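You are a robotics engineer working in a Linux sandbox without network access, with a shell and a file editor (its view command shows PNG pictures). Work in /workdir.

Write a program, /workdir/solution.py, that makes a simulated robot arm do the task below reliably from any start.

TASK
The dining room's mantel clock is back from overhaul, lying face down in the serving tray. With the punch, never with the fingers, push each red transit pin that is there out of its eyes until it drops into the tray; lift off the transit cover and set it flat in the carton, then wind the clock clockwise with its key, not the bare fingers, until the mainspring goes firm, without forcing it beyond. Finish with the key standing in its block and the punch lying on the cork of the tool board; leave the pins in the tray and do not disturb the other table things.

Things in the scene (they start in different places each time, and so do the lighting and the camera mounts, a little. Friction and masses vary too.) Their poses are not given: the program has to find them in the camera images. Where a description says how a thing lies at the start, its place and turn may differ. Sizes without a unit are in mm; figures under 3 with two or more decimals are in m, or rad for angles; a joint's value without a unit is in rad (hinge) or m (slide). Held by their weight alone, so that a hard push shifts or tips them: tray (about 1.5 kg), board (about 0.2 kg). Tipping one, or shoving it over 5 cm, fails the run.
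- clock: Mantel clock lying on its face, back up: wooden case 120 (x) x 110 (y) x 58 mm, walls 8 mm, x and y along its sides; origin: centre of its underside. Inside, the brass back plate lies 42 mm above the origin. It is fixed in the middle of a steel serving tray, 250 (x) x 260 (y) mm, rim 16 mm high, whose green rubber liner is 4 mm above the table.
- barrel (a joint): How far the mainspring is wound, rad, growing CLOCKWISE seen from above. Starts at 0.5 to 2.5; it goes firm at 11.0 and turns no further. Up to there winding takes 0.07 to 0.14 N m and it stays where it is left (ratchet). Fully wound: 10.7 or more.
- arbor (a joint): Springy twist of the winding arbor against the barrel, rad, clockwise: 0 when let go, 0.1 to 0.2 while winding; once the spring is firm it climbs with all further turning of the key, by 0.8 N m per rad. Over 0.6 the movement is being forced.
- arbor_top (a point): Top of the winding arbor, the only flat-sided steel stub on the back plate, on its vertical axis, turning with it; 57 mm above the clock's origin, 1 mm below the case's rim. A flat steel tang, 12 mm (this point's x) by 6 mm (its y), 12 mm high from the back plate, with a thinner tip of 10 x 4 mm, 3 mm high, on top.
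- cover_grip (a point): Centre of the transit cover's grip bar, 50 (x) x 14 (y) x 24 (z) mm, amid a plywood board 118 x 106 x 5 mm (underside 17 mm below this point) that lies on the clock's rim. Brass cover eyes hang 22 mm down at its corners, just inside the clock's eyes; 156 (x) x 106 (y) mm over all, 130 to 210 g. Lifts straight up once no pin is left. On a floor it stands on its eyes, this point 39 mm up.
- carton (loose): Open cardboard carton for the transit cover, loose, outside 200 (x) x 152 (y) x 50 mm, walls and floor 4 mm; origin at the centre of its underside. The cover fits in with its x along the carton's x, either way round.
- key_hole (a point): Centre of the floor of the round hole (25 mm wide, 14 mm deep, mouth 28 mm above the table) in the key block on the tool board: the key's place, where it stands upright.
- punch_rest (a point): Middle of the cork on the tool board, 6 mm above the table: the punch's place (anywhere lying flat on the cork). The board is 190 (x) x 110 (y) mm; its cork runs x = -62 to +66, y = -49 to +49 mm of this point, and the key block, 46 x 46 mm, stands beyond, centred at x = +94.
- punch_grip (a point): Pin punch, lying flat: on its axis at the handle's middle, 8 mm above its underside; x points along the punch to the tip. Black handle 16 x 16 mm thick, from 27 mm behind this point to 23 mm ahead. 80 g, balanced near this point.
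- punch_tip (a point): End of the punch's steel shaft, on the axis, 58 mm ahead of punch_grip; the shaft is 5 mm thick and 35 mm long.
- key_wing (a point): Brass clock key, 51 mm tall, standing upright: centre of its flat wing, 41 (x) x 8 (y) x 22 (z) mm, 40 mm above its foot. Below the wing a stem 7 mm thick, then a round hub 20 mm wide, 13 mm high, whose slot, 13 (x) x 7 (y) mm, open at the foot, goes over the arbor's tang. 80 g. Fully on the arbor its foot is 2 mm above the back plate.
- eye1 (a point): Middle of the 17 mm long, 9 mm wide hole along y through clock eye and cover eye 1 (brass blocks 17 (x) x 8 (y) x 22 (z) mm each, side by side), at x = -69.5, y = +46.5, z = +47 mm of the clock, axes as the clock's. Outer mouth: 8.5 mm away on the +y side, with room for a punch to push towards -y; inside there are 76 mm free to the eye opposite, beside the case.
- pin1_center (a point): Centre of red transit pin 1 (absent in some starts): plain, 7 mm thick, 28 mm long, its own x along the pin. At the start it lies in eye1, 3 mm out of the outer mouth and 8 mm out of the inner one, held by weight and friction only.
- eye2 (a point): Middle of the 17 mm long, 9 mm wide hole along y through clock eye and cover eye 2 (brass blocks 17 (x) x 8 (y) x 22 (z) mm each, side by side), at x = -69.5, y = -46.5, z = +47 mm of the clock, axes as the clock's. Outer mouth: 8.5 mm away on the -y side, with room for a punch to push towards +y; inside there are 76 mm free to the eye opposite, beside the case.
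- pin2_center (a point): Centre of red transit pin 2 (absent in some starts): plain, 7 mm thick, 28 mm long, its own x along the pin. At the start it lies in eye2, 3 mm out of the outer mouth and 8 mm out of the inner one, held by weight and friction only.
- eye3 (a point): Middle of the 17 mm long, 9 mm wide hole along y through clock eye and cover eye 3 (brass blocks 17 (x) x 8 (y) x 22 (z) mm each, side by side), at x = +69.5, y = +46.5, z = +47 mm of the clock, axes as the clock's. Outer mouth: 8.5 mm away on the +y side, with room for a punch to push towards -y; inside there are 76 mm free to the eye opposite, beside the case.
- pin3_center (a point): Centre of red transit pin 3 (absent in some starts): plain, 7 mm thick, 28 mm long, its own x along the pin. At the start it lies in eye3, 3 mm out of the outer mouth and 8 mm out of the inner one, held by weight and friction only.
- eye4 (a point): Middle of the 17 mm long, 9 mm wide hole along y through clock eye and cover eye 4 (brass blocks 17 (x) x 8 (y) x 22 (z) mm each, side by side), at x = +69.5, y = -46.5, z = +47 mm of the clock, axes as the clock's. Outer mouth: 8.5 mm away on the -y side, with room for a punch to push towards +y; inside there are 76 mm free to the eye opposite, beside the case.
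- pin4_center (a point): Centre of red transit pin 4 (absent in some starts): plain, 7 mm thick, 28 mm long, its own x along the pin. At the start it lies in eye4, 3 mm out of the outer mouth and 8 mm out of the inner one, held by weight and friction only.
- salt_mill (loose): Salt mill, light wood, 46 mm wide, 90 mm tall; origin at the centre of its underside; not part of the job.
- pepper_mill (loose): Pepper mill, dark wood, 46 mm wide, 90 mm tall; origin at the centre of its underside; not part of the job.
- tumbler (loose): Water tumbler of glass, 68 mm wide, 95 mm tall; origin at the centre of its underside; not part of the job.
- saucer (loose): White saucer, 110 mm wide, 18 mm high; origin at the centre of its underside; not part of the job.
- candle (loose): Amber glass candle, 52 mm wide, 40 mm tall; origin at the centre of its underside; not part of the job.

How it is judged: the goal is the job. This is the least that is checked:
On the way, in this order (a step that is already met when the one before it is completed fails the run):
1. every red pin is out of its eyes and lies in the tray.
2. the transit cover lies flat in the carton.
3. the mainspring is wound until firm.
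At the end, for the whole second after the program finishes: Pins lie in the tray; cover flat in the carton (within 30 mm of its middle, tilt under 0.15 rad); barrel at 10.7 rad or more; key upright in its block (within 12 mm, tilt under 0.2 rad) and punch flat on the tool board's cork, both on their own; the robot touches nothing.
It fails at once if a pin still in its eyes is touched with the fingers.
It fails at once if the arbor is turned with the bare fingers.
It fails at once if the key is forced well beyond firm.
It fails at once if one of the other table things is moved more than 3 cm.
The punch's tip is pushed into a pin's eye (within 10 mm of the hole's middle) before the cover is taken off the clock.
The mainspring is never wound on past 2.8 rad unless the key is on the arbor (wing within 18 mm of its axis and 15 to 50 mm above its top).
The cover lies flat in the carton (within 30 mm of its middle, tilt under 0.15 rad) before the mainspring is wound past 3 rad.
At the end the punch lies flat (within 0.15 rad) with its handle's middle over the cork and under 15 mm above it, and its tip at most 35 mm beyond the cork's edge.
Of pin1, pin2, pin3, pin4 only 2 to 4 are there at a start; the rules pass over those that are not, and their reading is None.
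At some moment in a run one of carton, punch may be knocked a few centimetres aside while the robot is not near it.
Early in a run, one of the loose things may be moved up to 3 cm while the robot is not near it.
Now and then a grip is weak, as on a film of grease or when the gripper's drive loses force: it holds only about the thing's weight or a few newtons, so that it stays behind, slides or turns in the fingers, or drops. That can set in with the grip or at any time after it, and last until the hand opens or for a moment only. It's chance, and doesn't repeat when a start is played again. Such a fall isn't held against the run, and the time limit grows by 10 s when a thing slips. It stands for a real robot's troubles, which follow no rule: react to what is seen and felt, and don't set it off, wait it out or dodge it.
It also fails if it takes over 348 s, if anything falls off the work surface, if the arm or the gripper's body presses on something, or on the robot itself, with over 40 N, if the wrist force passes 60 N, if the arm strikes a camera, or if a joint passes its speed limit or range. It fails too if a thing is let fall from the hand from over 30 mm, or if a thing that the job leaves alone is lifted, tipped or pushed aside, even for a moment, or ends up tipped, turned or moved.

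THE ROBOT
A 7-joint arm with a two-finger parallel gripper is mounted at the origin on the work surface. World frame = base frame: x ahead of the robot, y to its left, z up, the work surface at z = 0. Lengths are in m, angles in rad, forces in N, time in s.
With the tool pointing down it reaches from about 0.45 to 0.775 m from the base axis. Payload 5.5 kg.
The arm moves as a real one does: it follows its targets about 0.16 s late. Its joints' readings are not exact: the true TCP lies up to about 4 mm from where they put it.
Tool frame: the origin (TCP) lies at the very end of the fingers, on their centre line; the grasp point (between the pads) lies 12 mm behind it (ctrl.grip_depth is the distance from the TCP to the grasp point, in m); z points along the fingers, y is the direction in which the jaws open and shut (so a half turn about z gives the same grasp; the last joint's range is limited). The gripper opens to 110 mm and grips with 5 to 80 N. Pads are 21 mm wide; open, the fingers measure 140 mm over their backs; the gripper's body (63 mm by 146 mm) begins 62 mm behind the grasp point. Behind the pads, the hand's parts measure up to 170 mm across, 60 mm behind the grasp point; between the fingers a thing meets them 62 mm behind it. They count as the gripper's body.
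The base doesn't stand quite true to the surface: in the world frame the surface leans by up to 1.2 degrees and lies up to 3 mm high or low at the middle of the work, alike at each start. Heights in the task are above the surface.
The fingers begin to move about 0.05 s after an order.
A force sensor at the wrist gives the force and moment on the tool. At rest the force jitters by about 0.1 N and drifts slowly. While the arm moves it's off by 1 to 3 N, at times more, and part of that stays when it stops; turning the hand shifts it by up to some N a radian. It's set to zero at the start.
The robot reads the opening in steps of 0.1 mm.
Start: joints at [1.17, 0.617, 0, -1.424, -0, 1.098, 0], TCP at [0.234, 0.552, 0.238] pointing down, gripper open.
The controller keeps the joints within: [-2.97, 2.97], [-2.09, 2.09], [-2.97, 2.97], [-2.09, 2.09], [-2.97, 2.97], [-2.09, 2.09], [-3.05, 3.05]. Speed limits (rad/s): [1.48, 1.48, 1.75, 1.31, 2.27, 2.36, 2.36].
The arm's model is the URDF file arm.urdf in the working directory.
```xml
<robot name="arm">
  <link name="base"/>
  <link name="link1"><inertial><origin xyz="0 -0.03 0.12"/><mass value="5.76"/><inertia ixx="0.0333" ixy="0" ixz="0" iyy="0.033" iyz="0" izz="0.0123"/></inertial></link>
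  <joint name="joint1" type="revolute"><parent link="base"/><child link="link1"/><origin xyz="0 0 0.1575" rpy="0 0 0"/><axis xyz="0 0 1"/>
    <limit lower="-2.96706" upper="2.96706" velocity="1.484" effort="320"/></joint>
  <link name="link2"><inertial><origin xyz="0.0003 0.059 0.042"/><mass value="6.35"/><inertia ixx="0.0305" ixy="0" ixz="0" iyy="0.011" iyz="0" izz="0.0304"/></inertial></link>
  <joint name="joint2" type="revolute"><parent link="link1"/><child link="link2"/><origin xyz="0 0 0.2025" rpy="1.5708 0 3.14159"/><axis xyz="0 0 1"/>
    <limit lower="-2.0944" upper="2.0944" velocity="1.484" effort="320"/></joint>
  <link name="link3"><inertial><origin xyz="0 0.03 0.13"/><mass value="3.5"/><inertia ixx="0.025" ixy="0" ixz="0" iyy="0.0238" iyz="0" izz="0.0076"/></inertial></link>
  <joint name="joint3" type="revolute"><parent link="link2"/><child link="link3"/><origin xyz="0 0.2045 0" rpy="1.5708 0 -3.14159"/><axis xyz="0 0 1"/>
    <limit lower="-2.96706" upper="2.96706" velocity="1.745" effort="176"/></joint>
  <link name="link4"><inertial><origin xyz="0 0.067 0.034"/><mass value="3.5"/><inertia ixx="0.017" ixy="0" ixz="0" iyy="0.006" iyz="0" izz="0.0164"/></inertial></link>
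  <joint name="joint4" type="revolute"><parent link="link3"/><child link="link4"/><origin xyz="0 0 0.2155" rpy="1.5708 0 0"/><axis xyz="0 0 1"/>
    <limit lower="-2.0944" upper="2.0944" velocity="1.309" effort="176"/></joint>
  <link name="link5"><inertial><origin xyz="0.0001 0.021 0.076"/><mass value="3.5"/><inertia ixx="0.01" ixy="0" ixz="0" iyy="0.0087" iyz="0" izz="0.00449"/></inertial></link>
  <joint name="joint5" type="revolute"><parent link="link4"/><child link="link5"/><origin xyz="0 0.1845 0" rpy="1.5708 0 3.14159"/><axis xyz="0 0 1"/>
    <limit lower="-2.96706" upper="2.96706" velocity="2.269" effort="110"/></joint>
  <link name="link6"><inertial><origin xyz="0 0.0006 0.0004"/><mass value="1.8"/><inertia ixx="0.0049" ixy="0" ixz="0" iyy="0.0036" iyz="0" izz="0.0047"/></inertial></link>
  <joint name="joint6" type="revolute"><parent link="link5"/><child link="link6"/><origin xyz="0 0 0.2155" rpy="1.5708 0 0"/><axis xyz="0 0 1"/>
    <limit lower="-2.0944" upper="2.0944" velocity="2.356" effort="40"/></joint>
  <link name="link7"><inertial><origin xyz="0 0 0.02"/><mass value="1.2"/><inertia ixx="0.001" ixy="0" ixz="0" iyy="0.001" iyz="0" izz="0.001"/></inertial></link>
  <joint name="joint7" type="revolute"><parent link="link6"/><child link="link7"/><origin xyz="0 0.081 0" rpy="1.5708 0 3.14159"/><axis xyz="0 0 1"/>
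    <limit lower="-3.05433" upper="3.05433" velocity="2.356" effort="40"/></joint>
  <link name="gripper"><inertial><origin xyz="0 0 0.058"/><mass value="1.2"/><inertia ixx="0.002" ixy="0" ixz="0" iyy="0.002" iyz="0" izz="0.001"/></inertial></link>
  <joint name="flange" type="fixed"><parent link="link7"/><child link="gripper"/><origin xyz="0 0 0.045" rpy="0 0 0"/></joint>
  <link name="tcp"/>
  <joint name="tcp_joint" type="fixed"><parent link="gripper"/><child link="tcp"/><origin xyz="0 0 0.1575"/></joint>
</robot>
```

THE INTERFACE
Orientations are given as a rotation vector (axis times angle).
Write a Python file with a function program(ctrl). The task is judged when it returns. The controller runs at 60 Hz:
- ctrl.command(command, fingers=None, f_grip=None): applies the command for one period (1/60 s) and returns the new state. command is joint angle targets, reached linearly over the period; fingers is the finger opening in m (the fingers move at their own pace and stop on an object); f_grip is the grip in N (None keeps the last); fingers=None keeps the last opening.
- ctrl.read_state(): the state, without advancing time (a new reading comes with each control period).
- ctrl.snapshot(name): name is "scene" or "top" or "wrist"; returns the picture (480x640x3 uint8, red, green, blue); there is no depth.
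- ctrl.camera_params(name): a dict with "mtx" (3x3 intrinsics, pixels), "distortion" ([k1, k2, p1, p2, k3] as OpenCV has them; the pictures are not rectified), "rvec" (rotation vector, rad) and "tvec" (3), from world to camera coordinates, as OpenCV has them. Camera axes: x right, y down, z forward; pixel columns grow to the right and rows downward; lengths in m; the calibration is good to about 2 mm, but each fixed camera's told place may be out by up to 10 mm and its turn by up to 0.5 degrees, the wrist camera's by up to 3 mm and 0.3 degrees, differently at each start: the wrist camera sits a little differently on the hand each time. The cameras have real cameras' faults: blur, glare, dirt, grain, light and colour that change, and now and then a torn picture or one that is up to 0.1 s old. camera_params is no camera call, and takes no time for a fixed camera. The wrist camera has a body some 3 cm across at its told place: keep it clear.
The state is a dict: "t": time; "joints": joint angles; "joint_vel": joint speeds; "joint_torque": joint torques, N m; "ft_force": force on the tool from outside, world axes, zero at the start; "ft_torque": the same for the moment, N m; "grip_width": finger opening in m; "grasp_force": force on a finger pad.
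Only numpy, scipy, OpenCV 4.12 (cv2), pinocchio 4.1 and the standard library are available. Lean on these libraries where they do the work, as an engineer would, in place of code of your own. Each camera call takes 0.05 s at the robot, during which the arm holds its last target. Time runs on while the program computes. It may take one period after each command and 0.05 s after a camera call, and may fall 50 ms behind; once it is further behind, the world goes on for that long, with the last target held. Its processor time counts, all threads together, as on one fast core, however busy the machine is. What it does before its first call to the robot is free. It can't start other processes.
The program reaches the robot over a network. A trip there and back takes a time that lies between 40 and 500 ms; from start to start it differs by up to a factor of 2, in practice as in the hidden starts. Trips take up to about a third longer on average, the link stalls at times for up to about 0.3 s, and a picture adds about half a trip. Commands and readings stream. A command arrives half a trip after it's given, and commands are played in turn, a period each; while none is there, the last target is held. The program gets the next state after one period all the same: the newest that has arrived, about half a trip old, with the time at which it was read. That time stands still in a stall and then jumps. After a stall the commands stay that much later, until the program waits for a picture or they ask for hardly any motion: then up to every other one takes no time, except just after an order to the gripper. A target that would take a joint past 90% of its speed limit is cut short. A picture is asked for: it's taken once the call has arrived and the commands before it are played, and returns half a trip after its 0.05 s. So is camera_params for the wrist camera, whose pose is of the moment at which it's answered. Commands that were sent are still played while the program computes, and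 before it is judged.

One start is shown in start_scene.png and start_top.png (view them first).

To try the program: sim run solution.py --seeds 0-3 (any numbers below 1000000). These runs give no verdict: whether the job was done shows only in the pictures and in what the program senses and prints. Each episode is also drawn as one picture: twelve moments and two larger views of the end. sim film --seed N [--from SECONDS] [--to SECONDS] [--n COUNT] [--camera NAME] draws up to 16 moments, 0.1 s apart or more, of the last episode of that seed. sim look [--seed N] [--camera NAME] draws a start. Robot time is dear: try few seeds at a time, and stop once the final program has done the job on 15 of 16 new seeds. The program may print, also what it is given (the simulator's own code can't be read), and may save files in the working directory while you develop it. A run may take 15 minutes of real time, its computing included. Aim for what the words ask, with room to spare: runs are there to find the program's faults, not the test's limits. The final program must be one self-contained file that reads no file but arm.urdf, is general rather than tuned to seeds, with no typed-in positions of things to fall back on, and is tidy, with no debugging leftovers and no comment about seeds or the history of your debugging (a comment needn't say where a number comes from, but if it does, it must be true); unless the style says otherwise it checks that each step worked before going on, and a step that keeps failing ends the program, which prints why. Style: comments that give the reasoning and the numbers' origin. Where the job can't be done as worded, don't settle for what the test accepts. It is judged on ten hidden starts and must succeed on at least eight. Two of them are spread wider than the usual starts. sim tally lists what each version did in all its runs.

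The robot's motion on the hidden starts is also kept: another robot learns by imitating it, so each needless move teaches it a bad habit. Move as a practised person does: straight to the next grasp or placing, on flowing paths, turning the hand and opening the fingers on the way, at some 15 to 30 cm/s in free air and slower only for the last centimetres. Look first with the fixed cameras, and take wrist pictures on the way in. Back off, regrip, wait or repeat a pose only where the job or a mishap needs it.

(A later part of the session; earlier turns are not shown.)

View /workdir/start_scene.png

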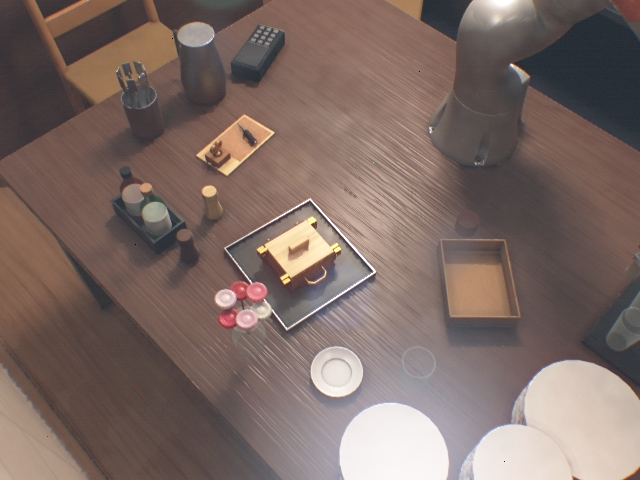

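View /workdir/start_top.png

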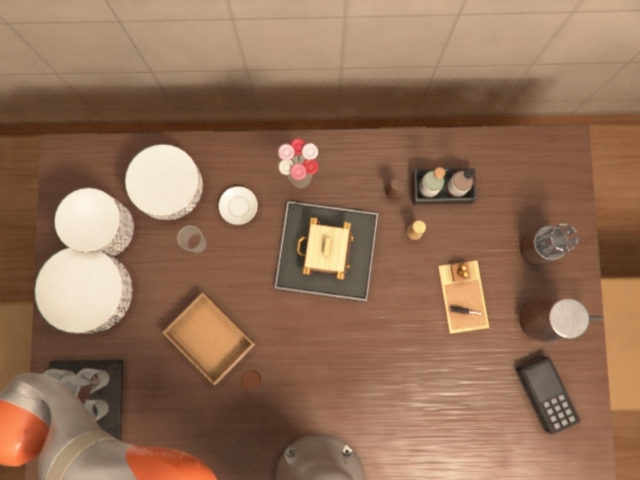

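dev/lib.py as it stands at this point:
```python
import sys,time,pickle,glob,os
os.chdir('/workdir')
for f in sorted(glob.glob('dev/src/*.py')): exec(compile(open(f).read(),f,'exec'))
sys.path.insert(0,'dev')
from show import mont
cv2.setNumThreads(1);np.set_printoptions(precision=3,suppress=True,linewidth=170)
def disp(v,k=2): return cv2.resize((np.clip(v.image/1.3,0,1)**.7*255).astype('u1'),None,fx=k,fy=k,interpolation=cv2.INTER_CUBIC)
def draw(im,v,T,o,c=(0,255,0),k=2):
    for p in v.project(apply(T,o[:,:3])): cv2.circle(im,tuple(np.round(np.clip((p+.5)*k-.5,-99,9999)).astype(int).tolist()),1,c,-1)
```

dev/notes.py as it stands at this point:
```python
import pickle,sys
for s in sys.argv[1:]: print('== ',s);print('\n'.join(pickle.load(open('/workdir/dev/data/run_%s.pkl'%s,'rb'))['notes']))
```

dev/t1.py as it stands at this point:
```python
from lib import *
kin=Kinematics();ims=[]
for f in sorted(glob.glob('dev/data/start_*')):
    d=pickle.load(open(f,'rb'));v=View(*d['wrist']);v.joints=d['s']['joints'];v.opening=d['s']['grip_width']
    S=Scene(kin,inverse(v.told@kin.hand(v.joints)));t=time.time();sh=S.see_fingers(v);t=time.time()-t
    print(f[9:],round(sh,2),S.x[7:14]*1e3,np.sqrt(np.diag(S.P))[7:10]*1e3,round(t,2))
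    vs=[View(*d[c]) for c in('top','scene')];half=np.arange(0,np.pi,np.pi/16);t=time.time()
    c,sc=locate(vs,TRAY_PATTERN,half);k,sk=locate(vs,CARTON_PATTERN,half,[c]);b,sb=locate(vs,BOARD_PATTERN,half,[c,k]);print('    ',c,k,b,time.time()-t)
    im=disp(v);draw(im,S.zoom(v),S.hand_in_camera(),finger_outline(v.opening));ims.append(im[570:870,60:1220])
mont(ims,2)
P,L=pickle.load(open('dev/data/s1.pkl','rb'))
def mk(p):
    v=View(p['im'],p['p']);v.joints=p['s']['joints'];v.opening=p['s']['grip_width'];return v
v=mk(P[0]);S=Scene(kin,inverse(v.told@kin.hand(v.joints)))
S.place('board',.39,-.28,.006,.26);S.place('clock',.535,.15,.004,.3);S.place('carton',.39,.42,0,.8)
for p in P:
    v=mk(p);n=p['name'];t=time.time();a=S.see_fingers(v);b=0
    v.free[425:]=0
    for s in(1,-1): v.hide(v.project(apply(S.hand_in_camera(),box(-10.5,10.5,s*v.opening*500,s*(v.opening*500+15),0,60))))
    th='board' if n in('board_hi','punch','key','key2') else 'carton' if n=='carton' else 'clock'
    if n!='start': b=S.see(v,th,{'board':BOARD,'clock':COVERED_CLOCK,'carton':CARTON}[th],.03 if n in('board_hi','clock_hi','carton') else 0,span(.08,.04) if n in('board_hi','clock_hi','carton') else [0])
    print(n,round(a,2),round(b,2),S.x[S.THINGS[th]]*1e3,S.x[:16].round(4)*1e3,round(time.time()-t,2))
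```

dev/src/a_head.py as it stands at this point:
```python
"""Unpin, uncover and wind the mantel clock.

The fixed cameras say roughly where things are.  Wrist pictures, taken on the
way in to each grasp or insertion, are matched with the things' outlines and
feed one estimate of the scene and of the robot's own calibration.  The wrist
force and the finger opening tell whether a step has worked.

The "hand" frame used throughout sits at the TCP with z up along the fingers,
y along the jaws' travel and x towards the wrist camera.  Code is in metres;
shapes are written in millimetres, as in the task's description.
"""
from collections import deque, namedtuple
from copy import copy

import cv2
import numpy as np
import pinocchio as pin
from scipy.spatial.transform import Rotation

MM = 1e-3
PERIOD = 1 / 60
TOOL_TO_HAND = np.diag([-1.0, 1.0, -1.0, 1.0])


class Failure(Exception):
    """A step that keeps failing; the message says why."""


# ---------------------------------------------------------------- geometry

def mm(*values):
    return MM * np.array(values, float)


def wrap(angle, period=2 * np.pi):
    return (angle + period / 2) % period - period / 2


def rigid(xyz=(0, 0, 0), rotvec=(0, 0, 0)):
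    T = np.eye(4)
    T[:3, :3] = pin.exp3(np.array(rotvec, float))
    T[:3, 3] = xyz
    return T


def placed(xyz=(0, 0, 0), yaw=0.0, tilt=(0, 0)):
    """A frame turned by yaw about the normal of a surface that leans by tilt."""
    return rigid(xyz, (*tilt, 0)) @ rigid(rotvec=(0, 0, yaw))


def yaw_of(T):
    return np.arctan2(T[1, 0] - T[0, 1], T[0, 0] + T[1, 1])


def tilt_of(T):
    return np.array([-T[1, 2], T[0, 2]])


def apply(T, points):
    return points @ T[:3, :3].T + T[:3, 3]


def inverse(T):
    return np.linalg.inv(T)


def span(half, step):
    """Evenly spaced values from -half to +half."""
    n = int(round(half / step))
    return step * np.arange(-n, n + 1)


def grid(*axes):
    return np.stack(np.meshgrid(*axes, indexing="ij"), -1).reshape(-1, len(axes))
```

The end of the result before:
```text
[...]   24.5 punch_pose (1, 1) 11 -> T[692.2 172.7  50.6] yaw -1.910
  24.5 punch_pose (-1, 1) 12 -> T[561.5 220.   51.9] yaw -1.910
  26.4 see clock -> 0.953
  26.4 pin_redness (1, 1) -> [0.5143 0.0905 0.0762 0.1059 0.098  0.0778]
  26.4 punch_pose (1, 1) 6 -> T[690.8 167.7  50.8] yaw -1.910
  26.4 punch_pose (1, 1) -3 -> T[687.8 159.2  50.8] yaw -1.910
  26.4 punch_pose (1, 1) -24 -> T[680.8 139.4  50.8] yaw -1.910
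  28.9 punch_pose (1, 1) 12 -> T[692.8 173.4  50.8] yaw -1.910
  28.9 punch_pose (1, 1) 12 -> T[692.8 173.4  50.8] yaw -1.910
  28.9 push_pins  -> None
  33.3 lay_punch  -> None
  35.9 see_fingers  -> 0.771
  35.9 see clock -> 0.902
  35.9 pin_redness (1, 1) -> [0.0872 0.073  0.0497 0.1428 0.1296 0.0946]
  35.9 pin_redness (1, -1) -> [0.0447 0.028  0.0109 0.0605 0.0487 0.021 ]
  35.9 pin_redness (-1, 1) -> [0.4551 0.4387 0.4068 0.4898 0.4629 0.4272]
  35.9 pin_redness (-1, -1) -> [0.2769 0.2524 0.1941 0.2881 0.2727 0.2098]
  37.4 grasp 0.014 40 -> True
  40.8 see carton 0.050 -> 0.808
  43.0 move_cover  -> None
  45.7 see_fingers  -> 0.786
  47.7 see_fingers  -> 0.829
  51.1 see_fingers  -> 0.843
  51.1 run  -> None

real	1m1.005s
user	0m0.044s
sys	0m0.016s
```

```bash
cd /workdir/dev; cat > pics.py <<'E'
from lib import *
L=pickle.load(open('dev/data/run_%s.pkl'%sys.argv[1],'rb'));ims=[]
for i,p in enumerate(L['pics']):
    if p['cam']!='wrist' and len(sys.argv)<3 or i<3: continue
    if len(sys.argv)>2 and str(i) not in sys.argv[2].split(','): continue
    im=disp(View(p['im'],L['p_'+p['cam']]),1);cv2.putText(im,'%d %s %.1f'%(i,p['by'],p['st']['t']),(5,470),0,.7,(0,255,0),2);ims.append(im)
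mont(ims,3 if len(ims)<13 else 4)
E
cat > plot.py <<'E'
from lib import *
L=pickle.load(open('dev/data/run_%s.pkl'%sys.argv[1],'rb'));t0,t1=map(float,sys.argv[2:4]);kin=Kinematics()
S=[s for s in L['steps'] if t0<=s[2]['t']<=t1];t=np.array([s[2]['t'] for s in S])
H=np.array([kin.hand(s[2]['joints']) for s in S]);C=np.array([kin.hand(s[0]) for s in S])
F=np.array([h[:3,:3].T@s[2]['ft_force'] for h,s in zip(H,S)]);Mo=np.array([h[:3,:3].T@s[2]['ft_torque'] for h,s in zip(H,S)])
rows=[('F hand',F),('M hand',Mo),('z mm act,cmd',np.c_[H[:,2,3],C[:,2,3]]*1e3),('xy mm',(H[:,:2,3]-H[-1,:2,3])*1e3),('j7',np.array([[s[2]['joints'][6],s[0][6]] for s in S])),('width',np.array([[s[2]['grip_width']*1e3] for s in S])),('grip N',np.array([[s[2]['grasp_force']] for s in S]))]
ims=[]
for n,Y in rows:
    h=230 if n[0] in 'FMz' else 130;im=np.full((h,1800,3),255,'u1');lo,hi=Y.min(),Y.max()+1e-6
    for x in np.arange(np.ceil(t0),t1,1 if t1-t0<45 else 5):
        u=int((x-t0)/(t1-t0)*1700+90);cv2.line(im,(u,0),(u,h),(225,)*3);cv2.putText(im,'%d'%x,(u,h-2),0,.4,(0,0,0))
    for y in np.linspace(lo,hi,5):
        v=int(h-15-(y-lo)/(hi-lo)*(h-30));cv2.line(im,(90,v),(1800,v),(225,)*3);cv2.putText(im,'%.3f'%y,(5,v+4),0,.45,(0,0,0))
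    for y,c in zip(Y.T,((255,0,0),(0,160,0),(0,0,255))): cv2.polylines(im,[np.c_[(t-t0)/(t1-t0)*1700+90,h-15-(y-lo)/(hi-lo)*(h-30)].astype(np.int32)],False,c)
    cv2.putText(im,n,(100,14),0,.55,(0,0,0));ims.append(im)
cv2.imwrite('dev/p.png',np.vstack(ims)[...,::-1])
E
python3 pics.py 0; python3 plot.py 0 5 46
```

View /workdir/dev/m.png

View /workdir/dev/p.png

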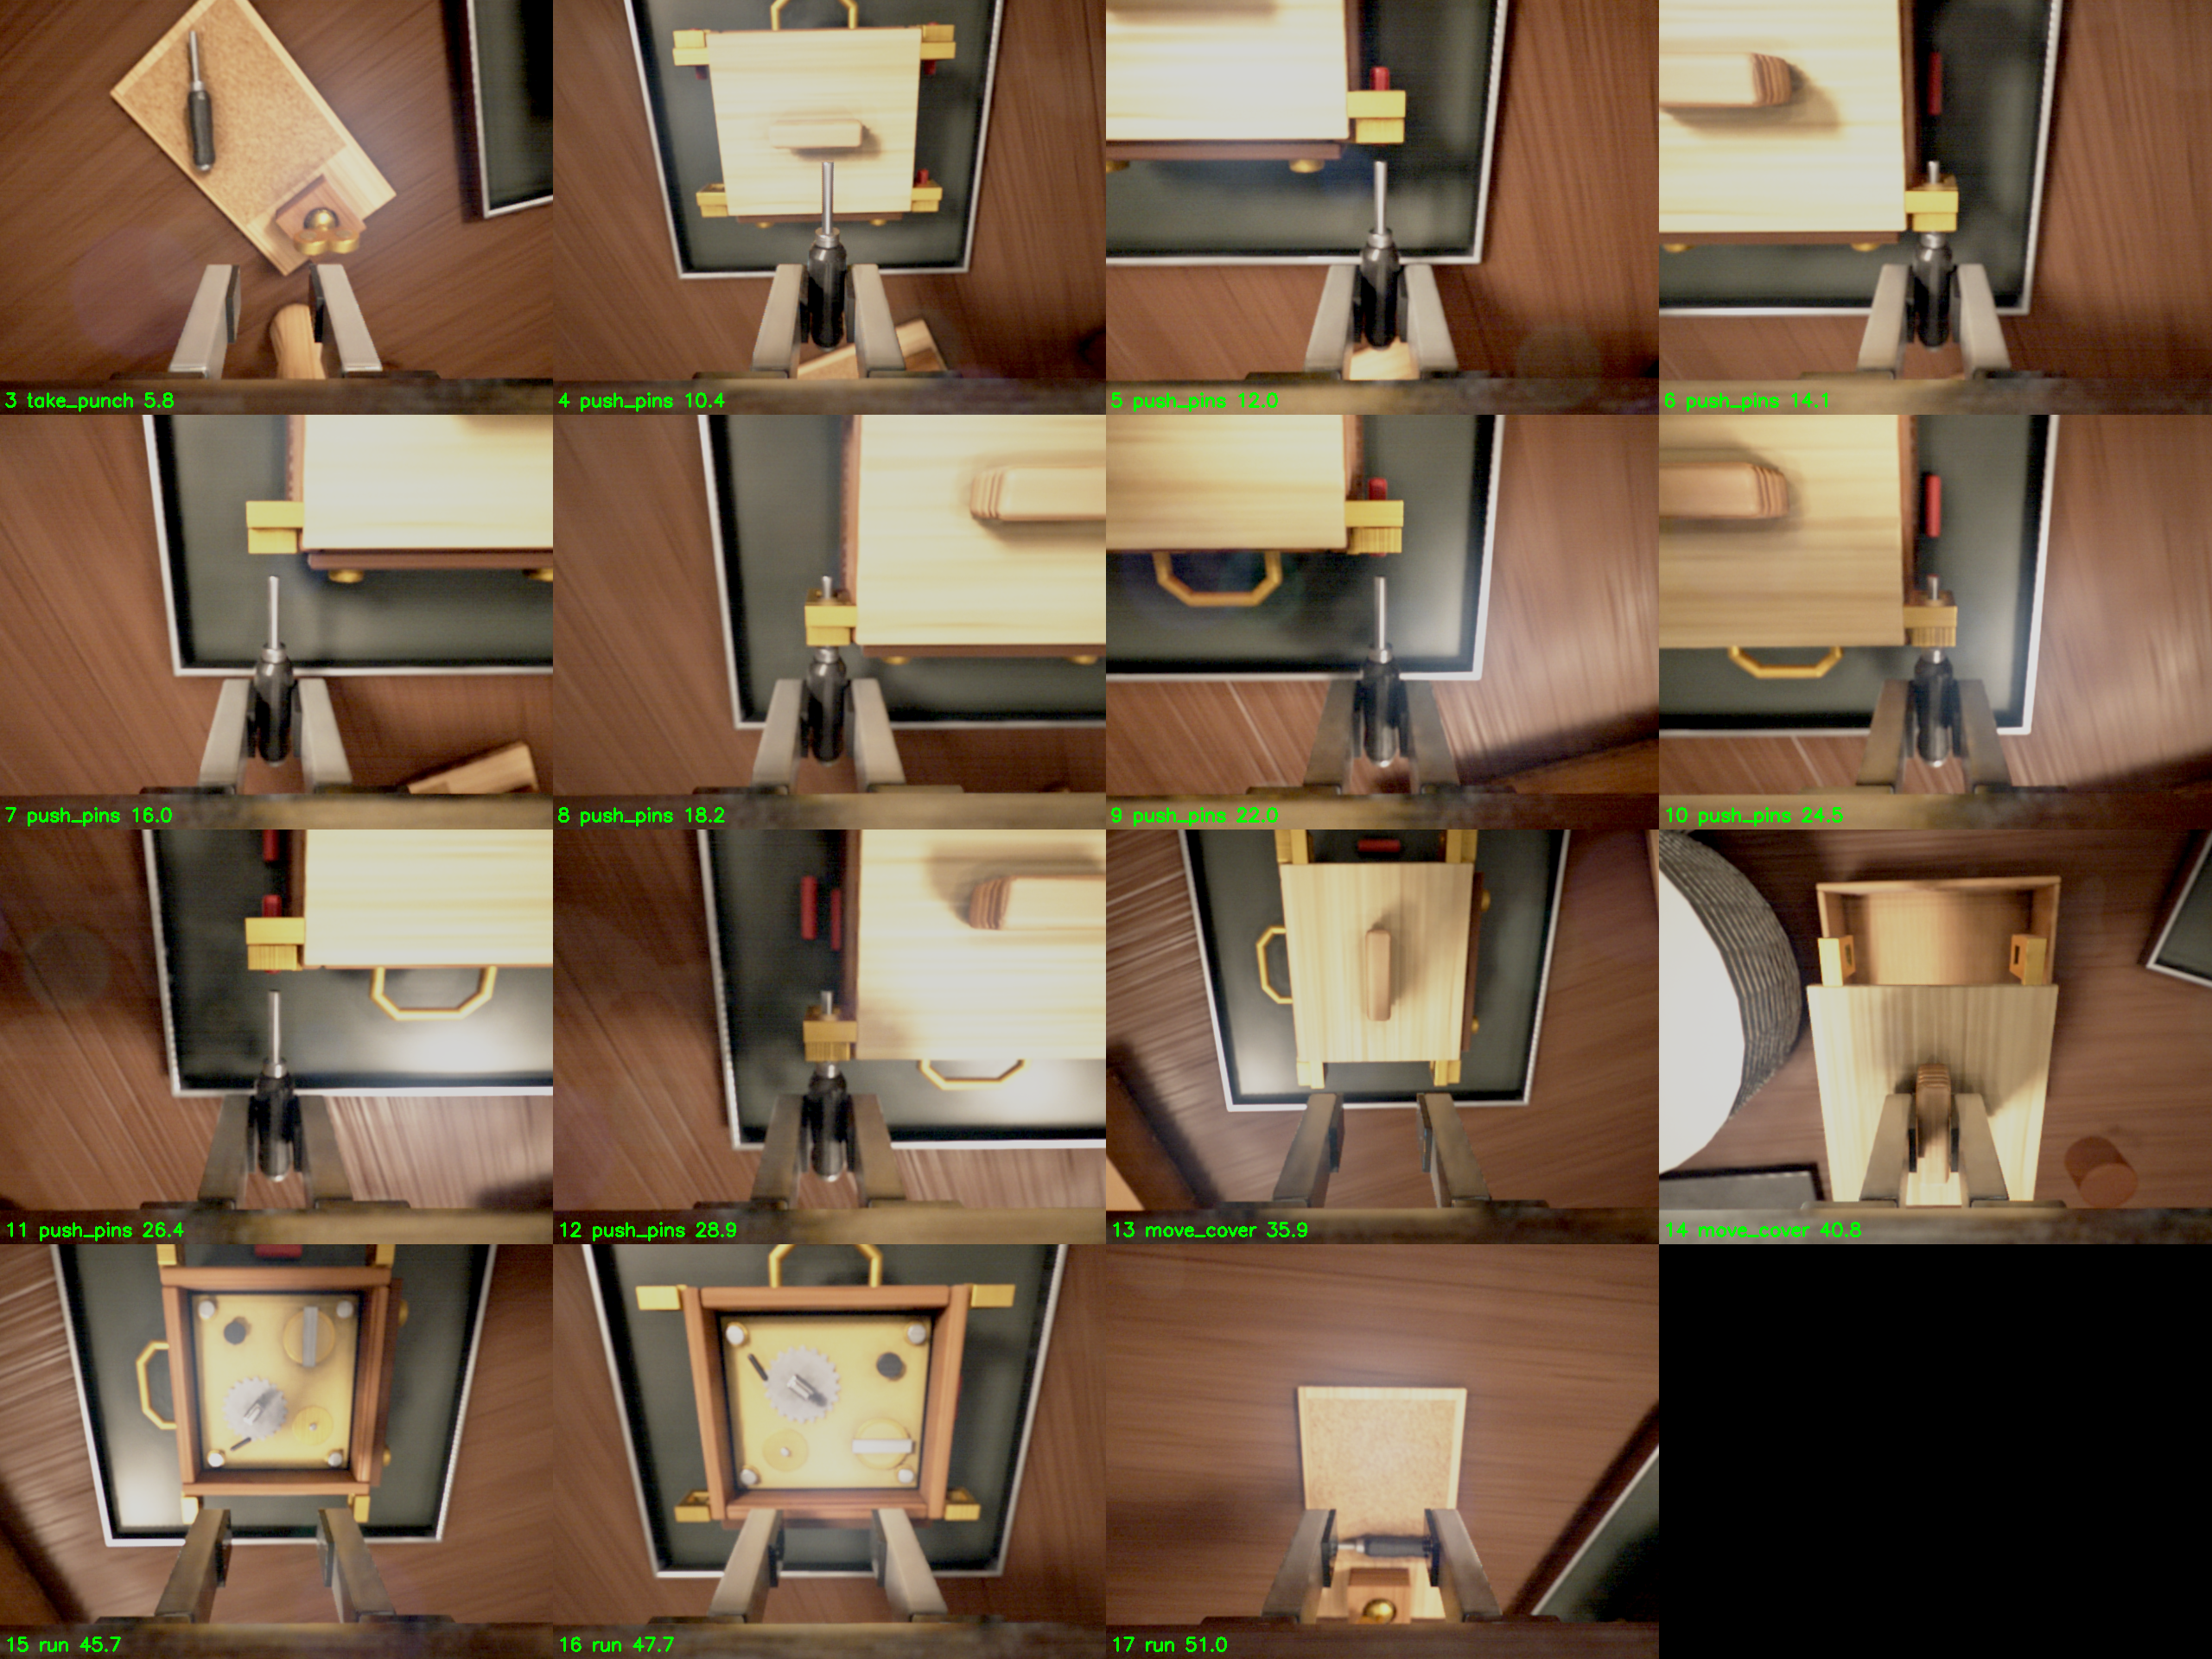

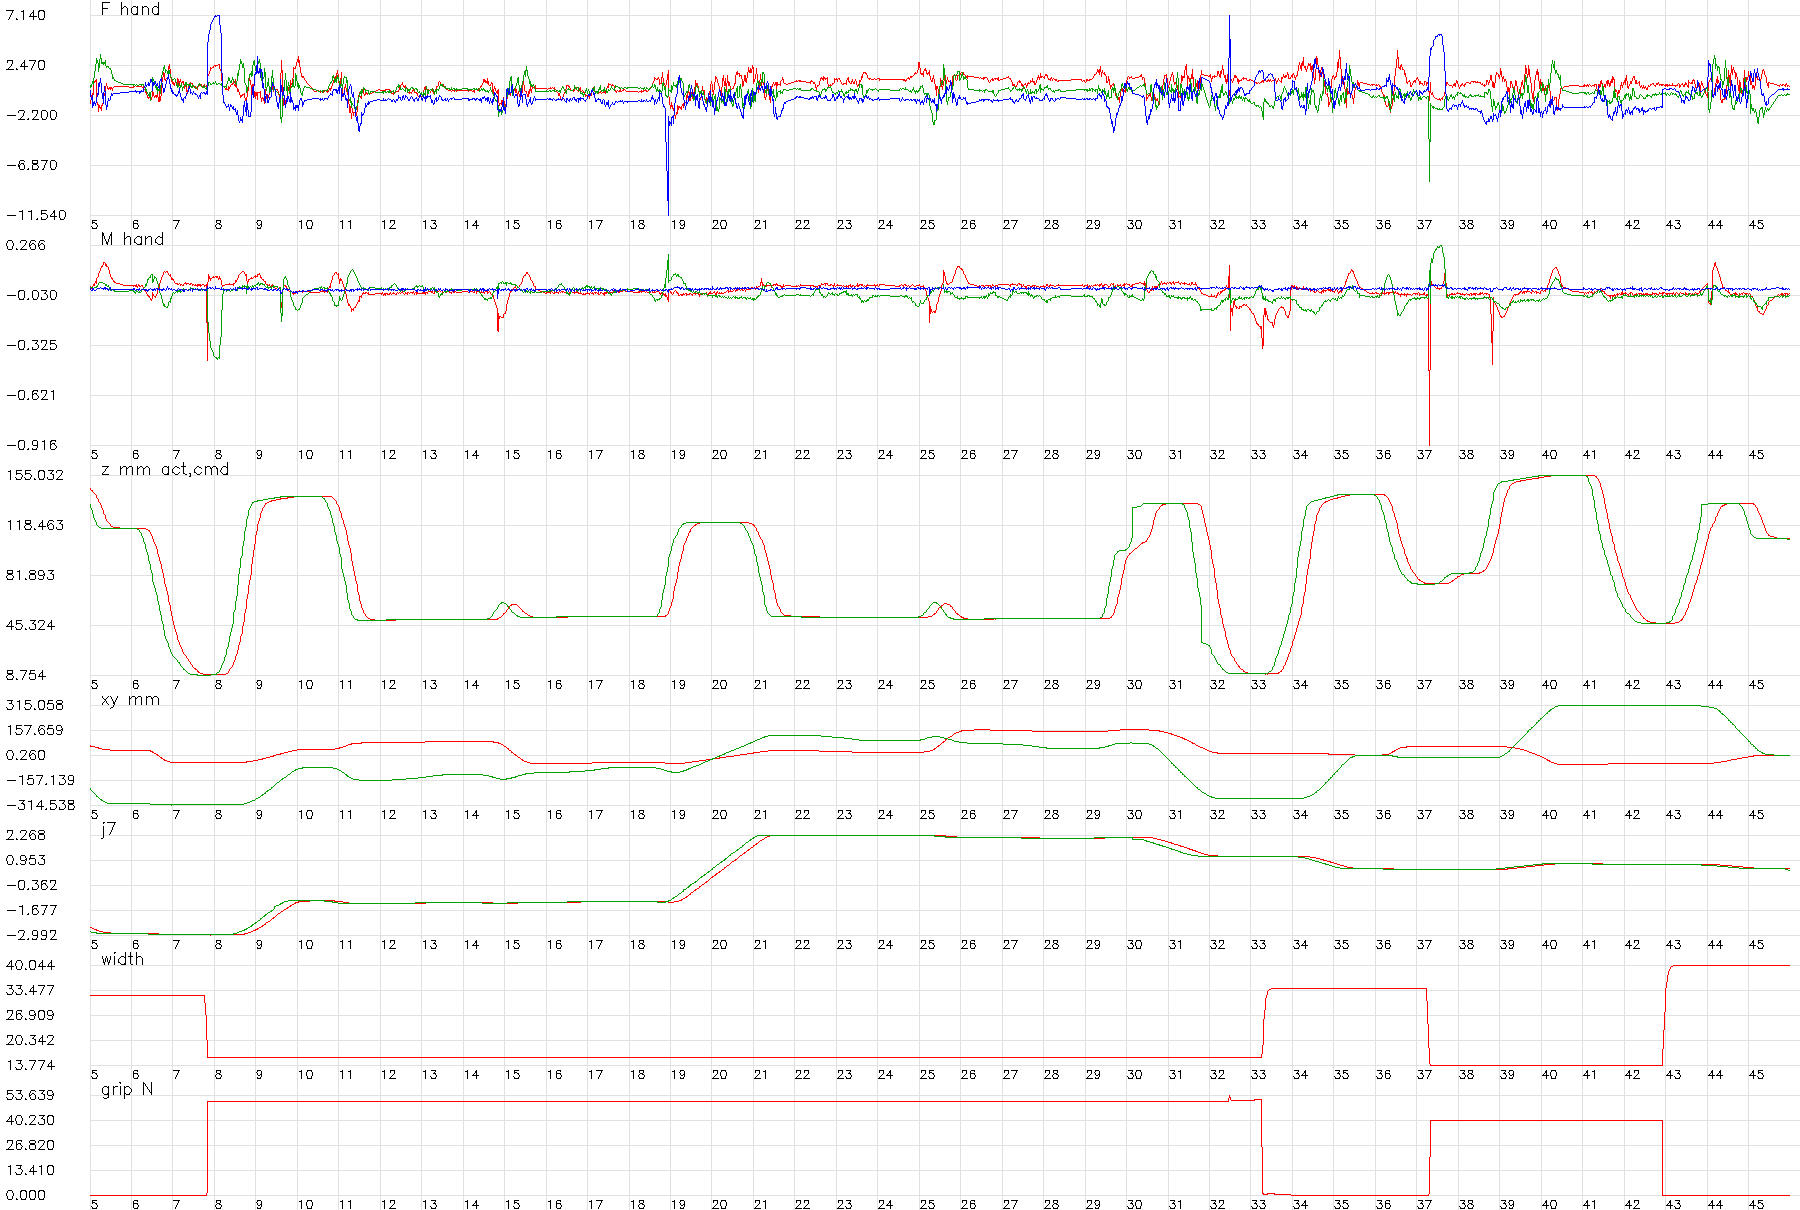

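```bash
cd /workdir/dev; cat >> lib.py <<'E'
def load(s): return pickle.load(open('dev/data/run_%s.pkl'%s,'rb'))
KIN=Kinematics()
def restore(L,i,after=False):
    p=L['pics'][i];v=View(p['im'],L['p_'+p['cam']]);st=L['steps'][min(p['i'],len(L['steps'])-1)][2];v.joints=st['joints'];v.opening=st['grip_width']
    S=Scene(KIN,L['mount']);q=L['pics'][min(i+after,len(L['pics'])-1)];S.x=q['x'].copy();S.P=q['P'].copy();S.fingers_known=True
    if p['cam']=='wrist':
        h=v.opening*500
        for s in(1,-1): v.hide(v.project(apply(S.hand_in_camera(),box(-10.5,10.5,s*h,s*(h+15),0,60))))
        v.free[418:]=0
    return v,S
def planim(v,T,hx,hy,r):
    p=v.plan(T,span(hx,r)[::-1],span(hy,r)[::-1]);return (np.clip(p/1.15,0,1)*255).astype('u1')
E
cat > t2.py <<'E'
from lib import *
L=load(0);ims=[]
for i in(15,16):
    v,S=restore(L,i);ims.append(planim(S.zoom(v),S.in_camera(v,'clock')@rigid(mm(0,0,43)),.08,.08,.0002))
for i in(15,16):
    v,S=restore(L,i);ims.append(planim(S.zoom(v),S.in_camera(v,'clock')@rigid(mm(-16,15,43)),.024,.024,.00006))
v,S=restore(L,3,1);ims.append(cv2.resize(disp(v,1)[180:320,300:440],(801,801),interpolation=cv2.INTER_CUBIC))
v,S=restore(L,4,1);ims.append(cv2.resize(disp(v,1)[170:410,200:440],(801,801),interpolation=cv2.INTER_CUBIC))
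mont(ims,2)
E
python3 t2.py
```

View /workdir/dev/m.png

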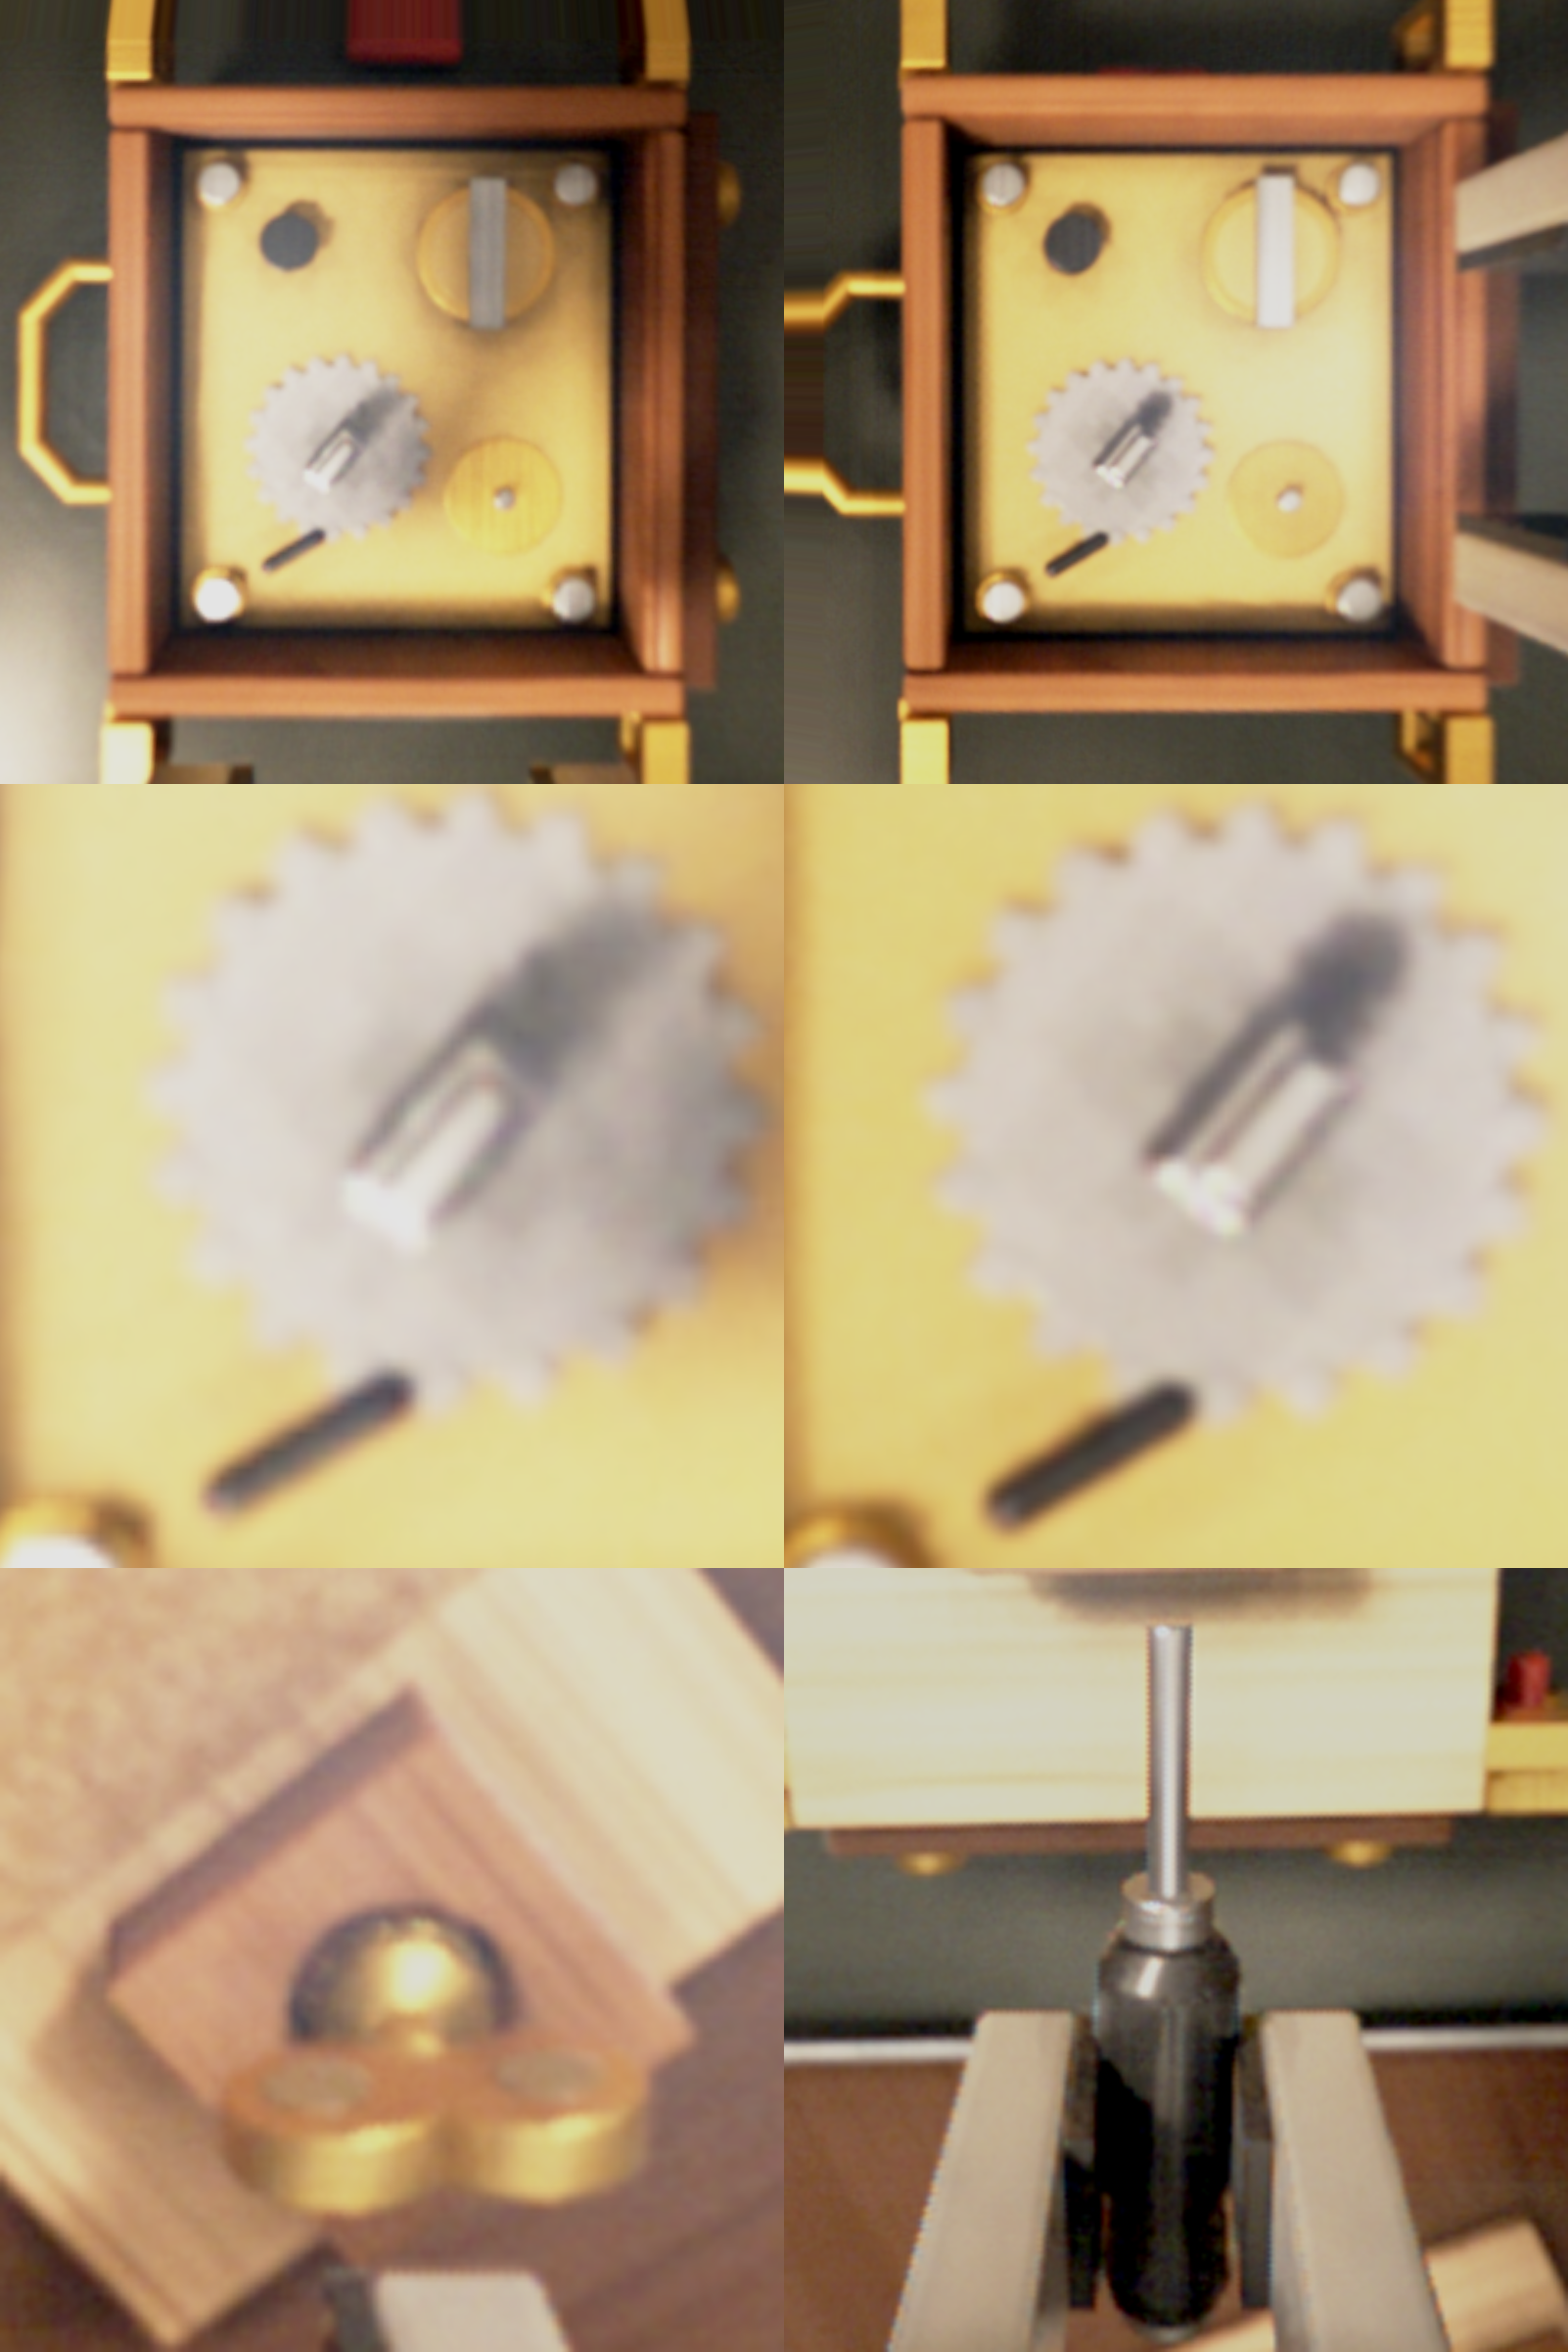

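```bash
cd /workdir/dev; cat > src/c_parts.py <<'E'

# ---------------------------------------------------------------- small parts

# The key's frame is at its wing's centre.  The wing is two round lobes.
KEY_WING = [(cylinder(1, -4, 4, 11, (x, 0)), YELLOW) for x in (-9.5, 9.5)]
KEY_PARTS = KEY_WING + [(cylinder(2, -27, -8, 3.5), YELLOW), (cylinder(2, -40, -29, 10), YELLOW)]
KEY_STANDING = 48       # mm from the cork up to the wing's centre: hole floor 14 + 40 - cork 6
# The tang stands in the middle of a steel ratchet wheel, whose size was read off wrist pictures.
WHEEL_RADIUS, WHEEL_HEIGHT, WHEEL_TEETH = 17.8, 43.5, 20
WHEEL_PATTERN = Pattern(WHEEL_HEIGHT, (YELLOW,), [
    (-23, 23, -23, 23, 1.0), (-17, 17, -8, 8, 0.0), (-13, 13, -13, 13, 0.0), (-8, 8, -17, 17, 0.0)])
TANG = np.vstack([rectangle(-6, 6, -3, 3, 54, ANY, step=1), rectangle(-5, 5, -2, 2, 57, ANY, step=1)])
CORK_AND_BLOCK = np.vstack([rectangle(-62, 66, -49, 49, 0, DARK), rectangle(71, 117, -23, 23, 22, DARK)])


def visible(view, T, outline):
    return outline[view.shows(in_picture(view, T, outline)[0])]


def find_key(view, board):
    """The standing key's frame on the board (given in the camera's frame), and its score."""
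    best = (None, -1.0)
    for yaw in np.arange(0, np.pi, np.pi / 24):
        T = board @ placed(mm(94, 0, KEY_STANDING), yaw)
        T, score = search(view, T, silhouette(view, T, KEY_WING), MM * grid(span(3, 1), span(3, 1), [0]), blur=1)
        if score > best[1]:
            best = (inverse(board) @ T, score)
    return best


def measure_flat(view, surface, rough, parts, doubt=(0.003, 0.003, 0.1)):
    """Refine the place and turn of a thing that rests on a surface."""
    outline = visible(view, surface @ rough, silhouette(view, surface @ rough, parts))
    if len(outline) < 15:
        return rough, 0.0
    x, _, (share,) = adjust(view, [outline], lambda x: [surface @ rough @ placed((*x[:2], 0), x[2])],
                            np.zeros(3), np.diag(doubt) ** 2, reaches=(4, 3, 2))
    return rough @ placed((*x[:2], 0), x[2]), share


def measure_wheel(view, clock, centre):
    """The ratchet wheel's centre, the angle of a tooth, and the share of its rim that was found.

    Along each ray from the centre, the amount of steel-grey gives the rim's
    radius.  Its once-a-turn ripple is the centre's error; its ripple at the
    teeth's rate gives their angle.
    """
    angles, radii = np.arange(160) * np.pi / 80, WHEEL_RADIUS + span(4.5, 0.25)
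    rays = np.c_[np.cos(angles), np.sin(angles)]
    basis = np.c_[rays, np.cos(WHEEL_TEETH * angles), np.sin(WHEEL_TEETH * angles), np.ones(len(angles))]
    for _ in range(3):
        xy = centre + MM * rays[:, None] * radii[:, None]
        pixels = view.project(apply(clock, np.insert(xy, 2, WHEEL_HEIGHT * MM, axis=2)))
        colour = sample(view.image, pixels)
        brass = colour @ YELLOW / (colour @ BRIGHT + 0.1)      # a ratio, so that shadows drop out
        inner, outer = (gaussian_filter1d(part.mean(1), 2, mode="wrap")[:, None]
                        for part in (brass[:, :7], brass[:, -7:]))
        rim = 0.25 * np.sum(((outer - brass) / np.maximum(outer - inner, 1e-3))[:, 6:-6] - 0.5, 1)
        usable = view.shows(pixels[:, -1]) & view.shows(pixels[:, 0]) \
            & ((outer - inner)[:, 0] > 0.4 * np.median(outer - inner))
        fit = np.zeros(5)
        for scale in (3, 1, 0.5, 0.4):
            weighted = basis.T * (usable / (1 + ((rim - basis @ fit) / scale) ** 2))
            fit = np.linalg.solve(weighted @ basis + 1e-3 * np.eye(5), weighted @ rim)
        centre = centre + MM * fit[:2]
    share = np.mean(usable & (abs(rim - basis @ fit) < 0.7))
    return centre, np.arctan2(fit[3], fit[2]) / WHEEL_TEETH, share, fit


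def find_arbor(view, clock):
    """The arbor's frame in the clock (its x along the tang), and a score."""
    xs, ys = span(0.04, 0.001), span(0.036, 0.001)
    rough, _ = best_match(correlate(view, clock, WHEEL_PATTERN, xs, ys, [0]), xs, ys, [0])
    centre, tooth, share, fit = measure_wheel(view, clock, rough[:2])
    T, score = search(view, clock @ placed((*centre, 0)), TANG, MM * grid(span(0.3, 0.3), span(0.3, 0.3), [0]),
                      np.arange(0, np.pi, 0.02), blur=0.6)
    yaw = yaw_of(inverse(clock) @ T)
    return placed((*centre, 0), yaw), share, score, wrap(yaw - tooth, np.pi / 10), fit

E
sed -i 's/^from scipy.spatial.transform import Rotation/from scipy.ndimage import gaussian_filter1d/' src/a_head.py
cat > t3.py <<'E'
from lib import *
L=load(0);ims=[]
for i in(15,16):
    v,S=restore(L,i);t=time.time();r=find_arbor(S.zoom(v),S.in_camera(v,'clock'));print(r[0][:2,3]*1e3,yaw_of(r[0]),r[1:],time.time()-t)
v,S=restore(L,3,1);z=S.zoom(v);B=S.in_camera(v,'board');B2=B@placed(mm(50,0,0),np.pi)
for b in(B,B2): print(search(z,b,CORK_AND_BLOCK,MM*grid(span(1,1),span(1,1),[0]))[1])
t=time.time();k,s=find_key(z,B2);print(k[:3,3],yaw_of(k),s,time.time()-t);k,s=measure_flat(z,B2,k,KEY_WING);print(k[:3,3],yaw_of(k),s)
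P,_=pickle.load(open('dev/data/s1.pkl','rb'))
def mk(p):
    v=View(p['im'],p['p']);v.joints=p['s']['joints'];v.opening=p['s']['grip_width'];return v
v=mk(P[0]);S=Scene(KIN,inverse(v.told@KIN.hand(v.joints)));S.see_fingers(v);S.place('board',.39,-.28,.006,.26)
for p in P[1:5]:
    v=mk(p);v.free[418:]=0
    for s in(1,-1): v.hide(v.project(apply(S.hand_in_camera(),box(-10.5,10.5,s*v.opening*500,s*(v.opening*500+15),0,60))))
    S.see(v,'board',BOARD,.03,span(.08,.04));z=S.zoom(v);B=S.in_camera(v,'board')
    print([search(z,b,CORK_AND_BLOCK,MM*grid(span(1,1),span(1,1),[0]))[1] for b in(B,B@placed(mm(50,0,0),np.pi))])
    k,s=find_key(z,B);print(p['name'],k[:3,3]*1e3,yaw_of(k),s);k,s=measure_flat(z,B,k,KEY_WING);print('  ',k[:3,3]*1e3,yaw_of(k),s)
E
python3 t3.py
```

```text
[-11.388  10.925] 2.3000000000000003 (np.float64(0.93125), 0.28786712884902954, np.float64(0.1539741778859418), array([-0.   ,  0.001,  0.438, -0.785,  0.411])) 0.042259931564331055
[-12.241  11.39 ] 2.48 (np.float64(0.9375), 0.3415675163269043, np.float64(0.017695400302943032), array([ 0.001,  0.   ,  0.521, -0.846,  0.319])) 0.03610968589782715
0.150909423828125
0.2560257315635681
[ 0.093 -0.     0.048] 0.916297857297023 0.29872629046440125 0.16077017784118652
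[ 0.093 -0.     0.048] 0.9373601070365145 0.6486486486486487
[0.5075492858886719, 0.22166013717651367]
board_hi [94.131 -0.991 48.   ] 0.13089969389957468 0.25524166226387024
   [93.713 -0.592 48.   ] 0.06256827868575628 0.4857142857142857
[0.31373414397239685, 0.1275261640548706]
punch [95.624  3.92  48.   ] 0.39269908169872414 0.018017586320638657
   [95.989  4.04  48.   ] 0.3942138469568713 0.42105263157894735
[0.20600804686546326, 0.17624755203723907]
key [91.361 -1.742 48.   ] 0.2617993877991494 0.25855979323387146
   [91.933 -2.122 48.   ] 0.2103470322352206 0.40625
[0.3033708930015564, 0.17766804993152618]
key2 [96.974  0.392 48.   ] 1.7016960206944711 0.23567317426204681
   [97.771  0.587 48.   ] 1.6629292551443893 0.45098039215686275
```

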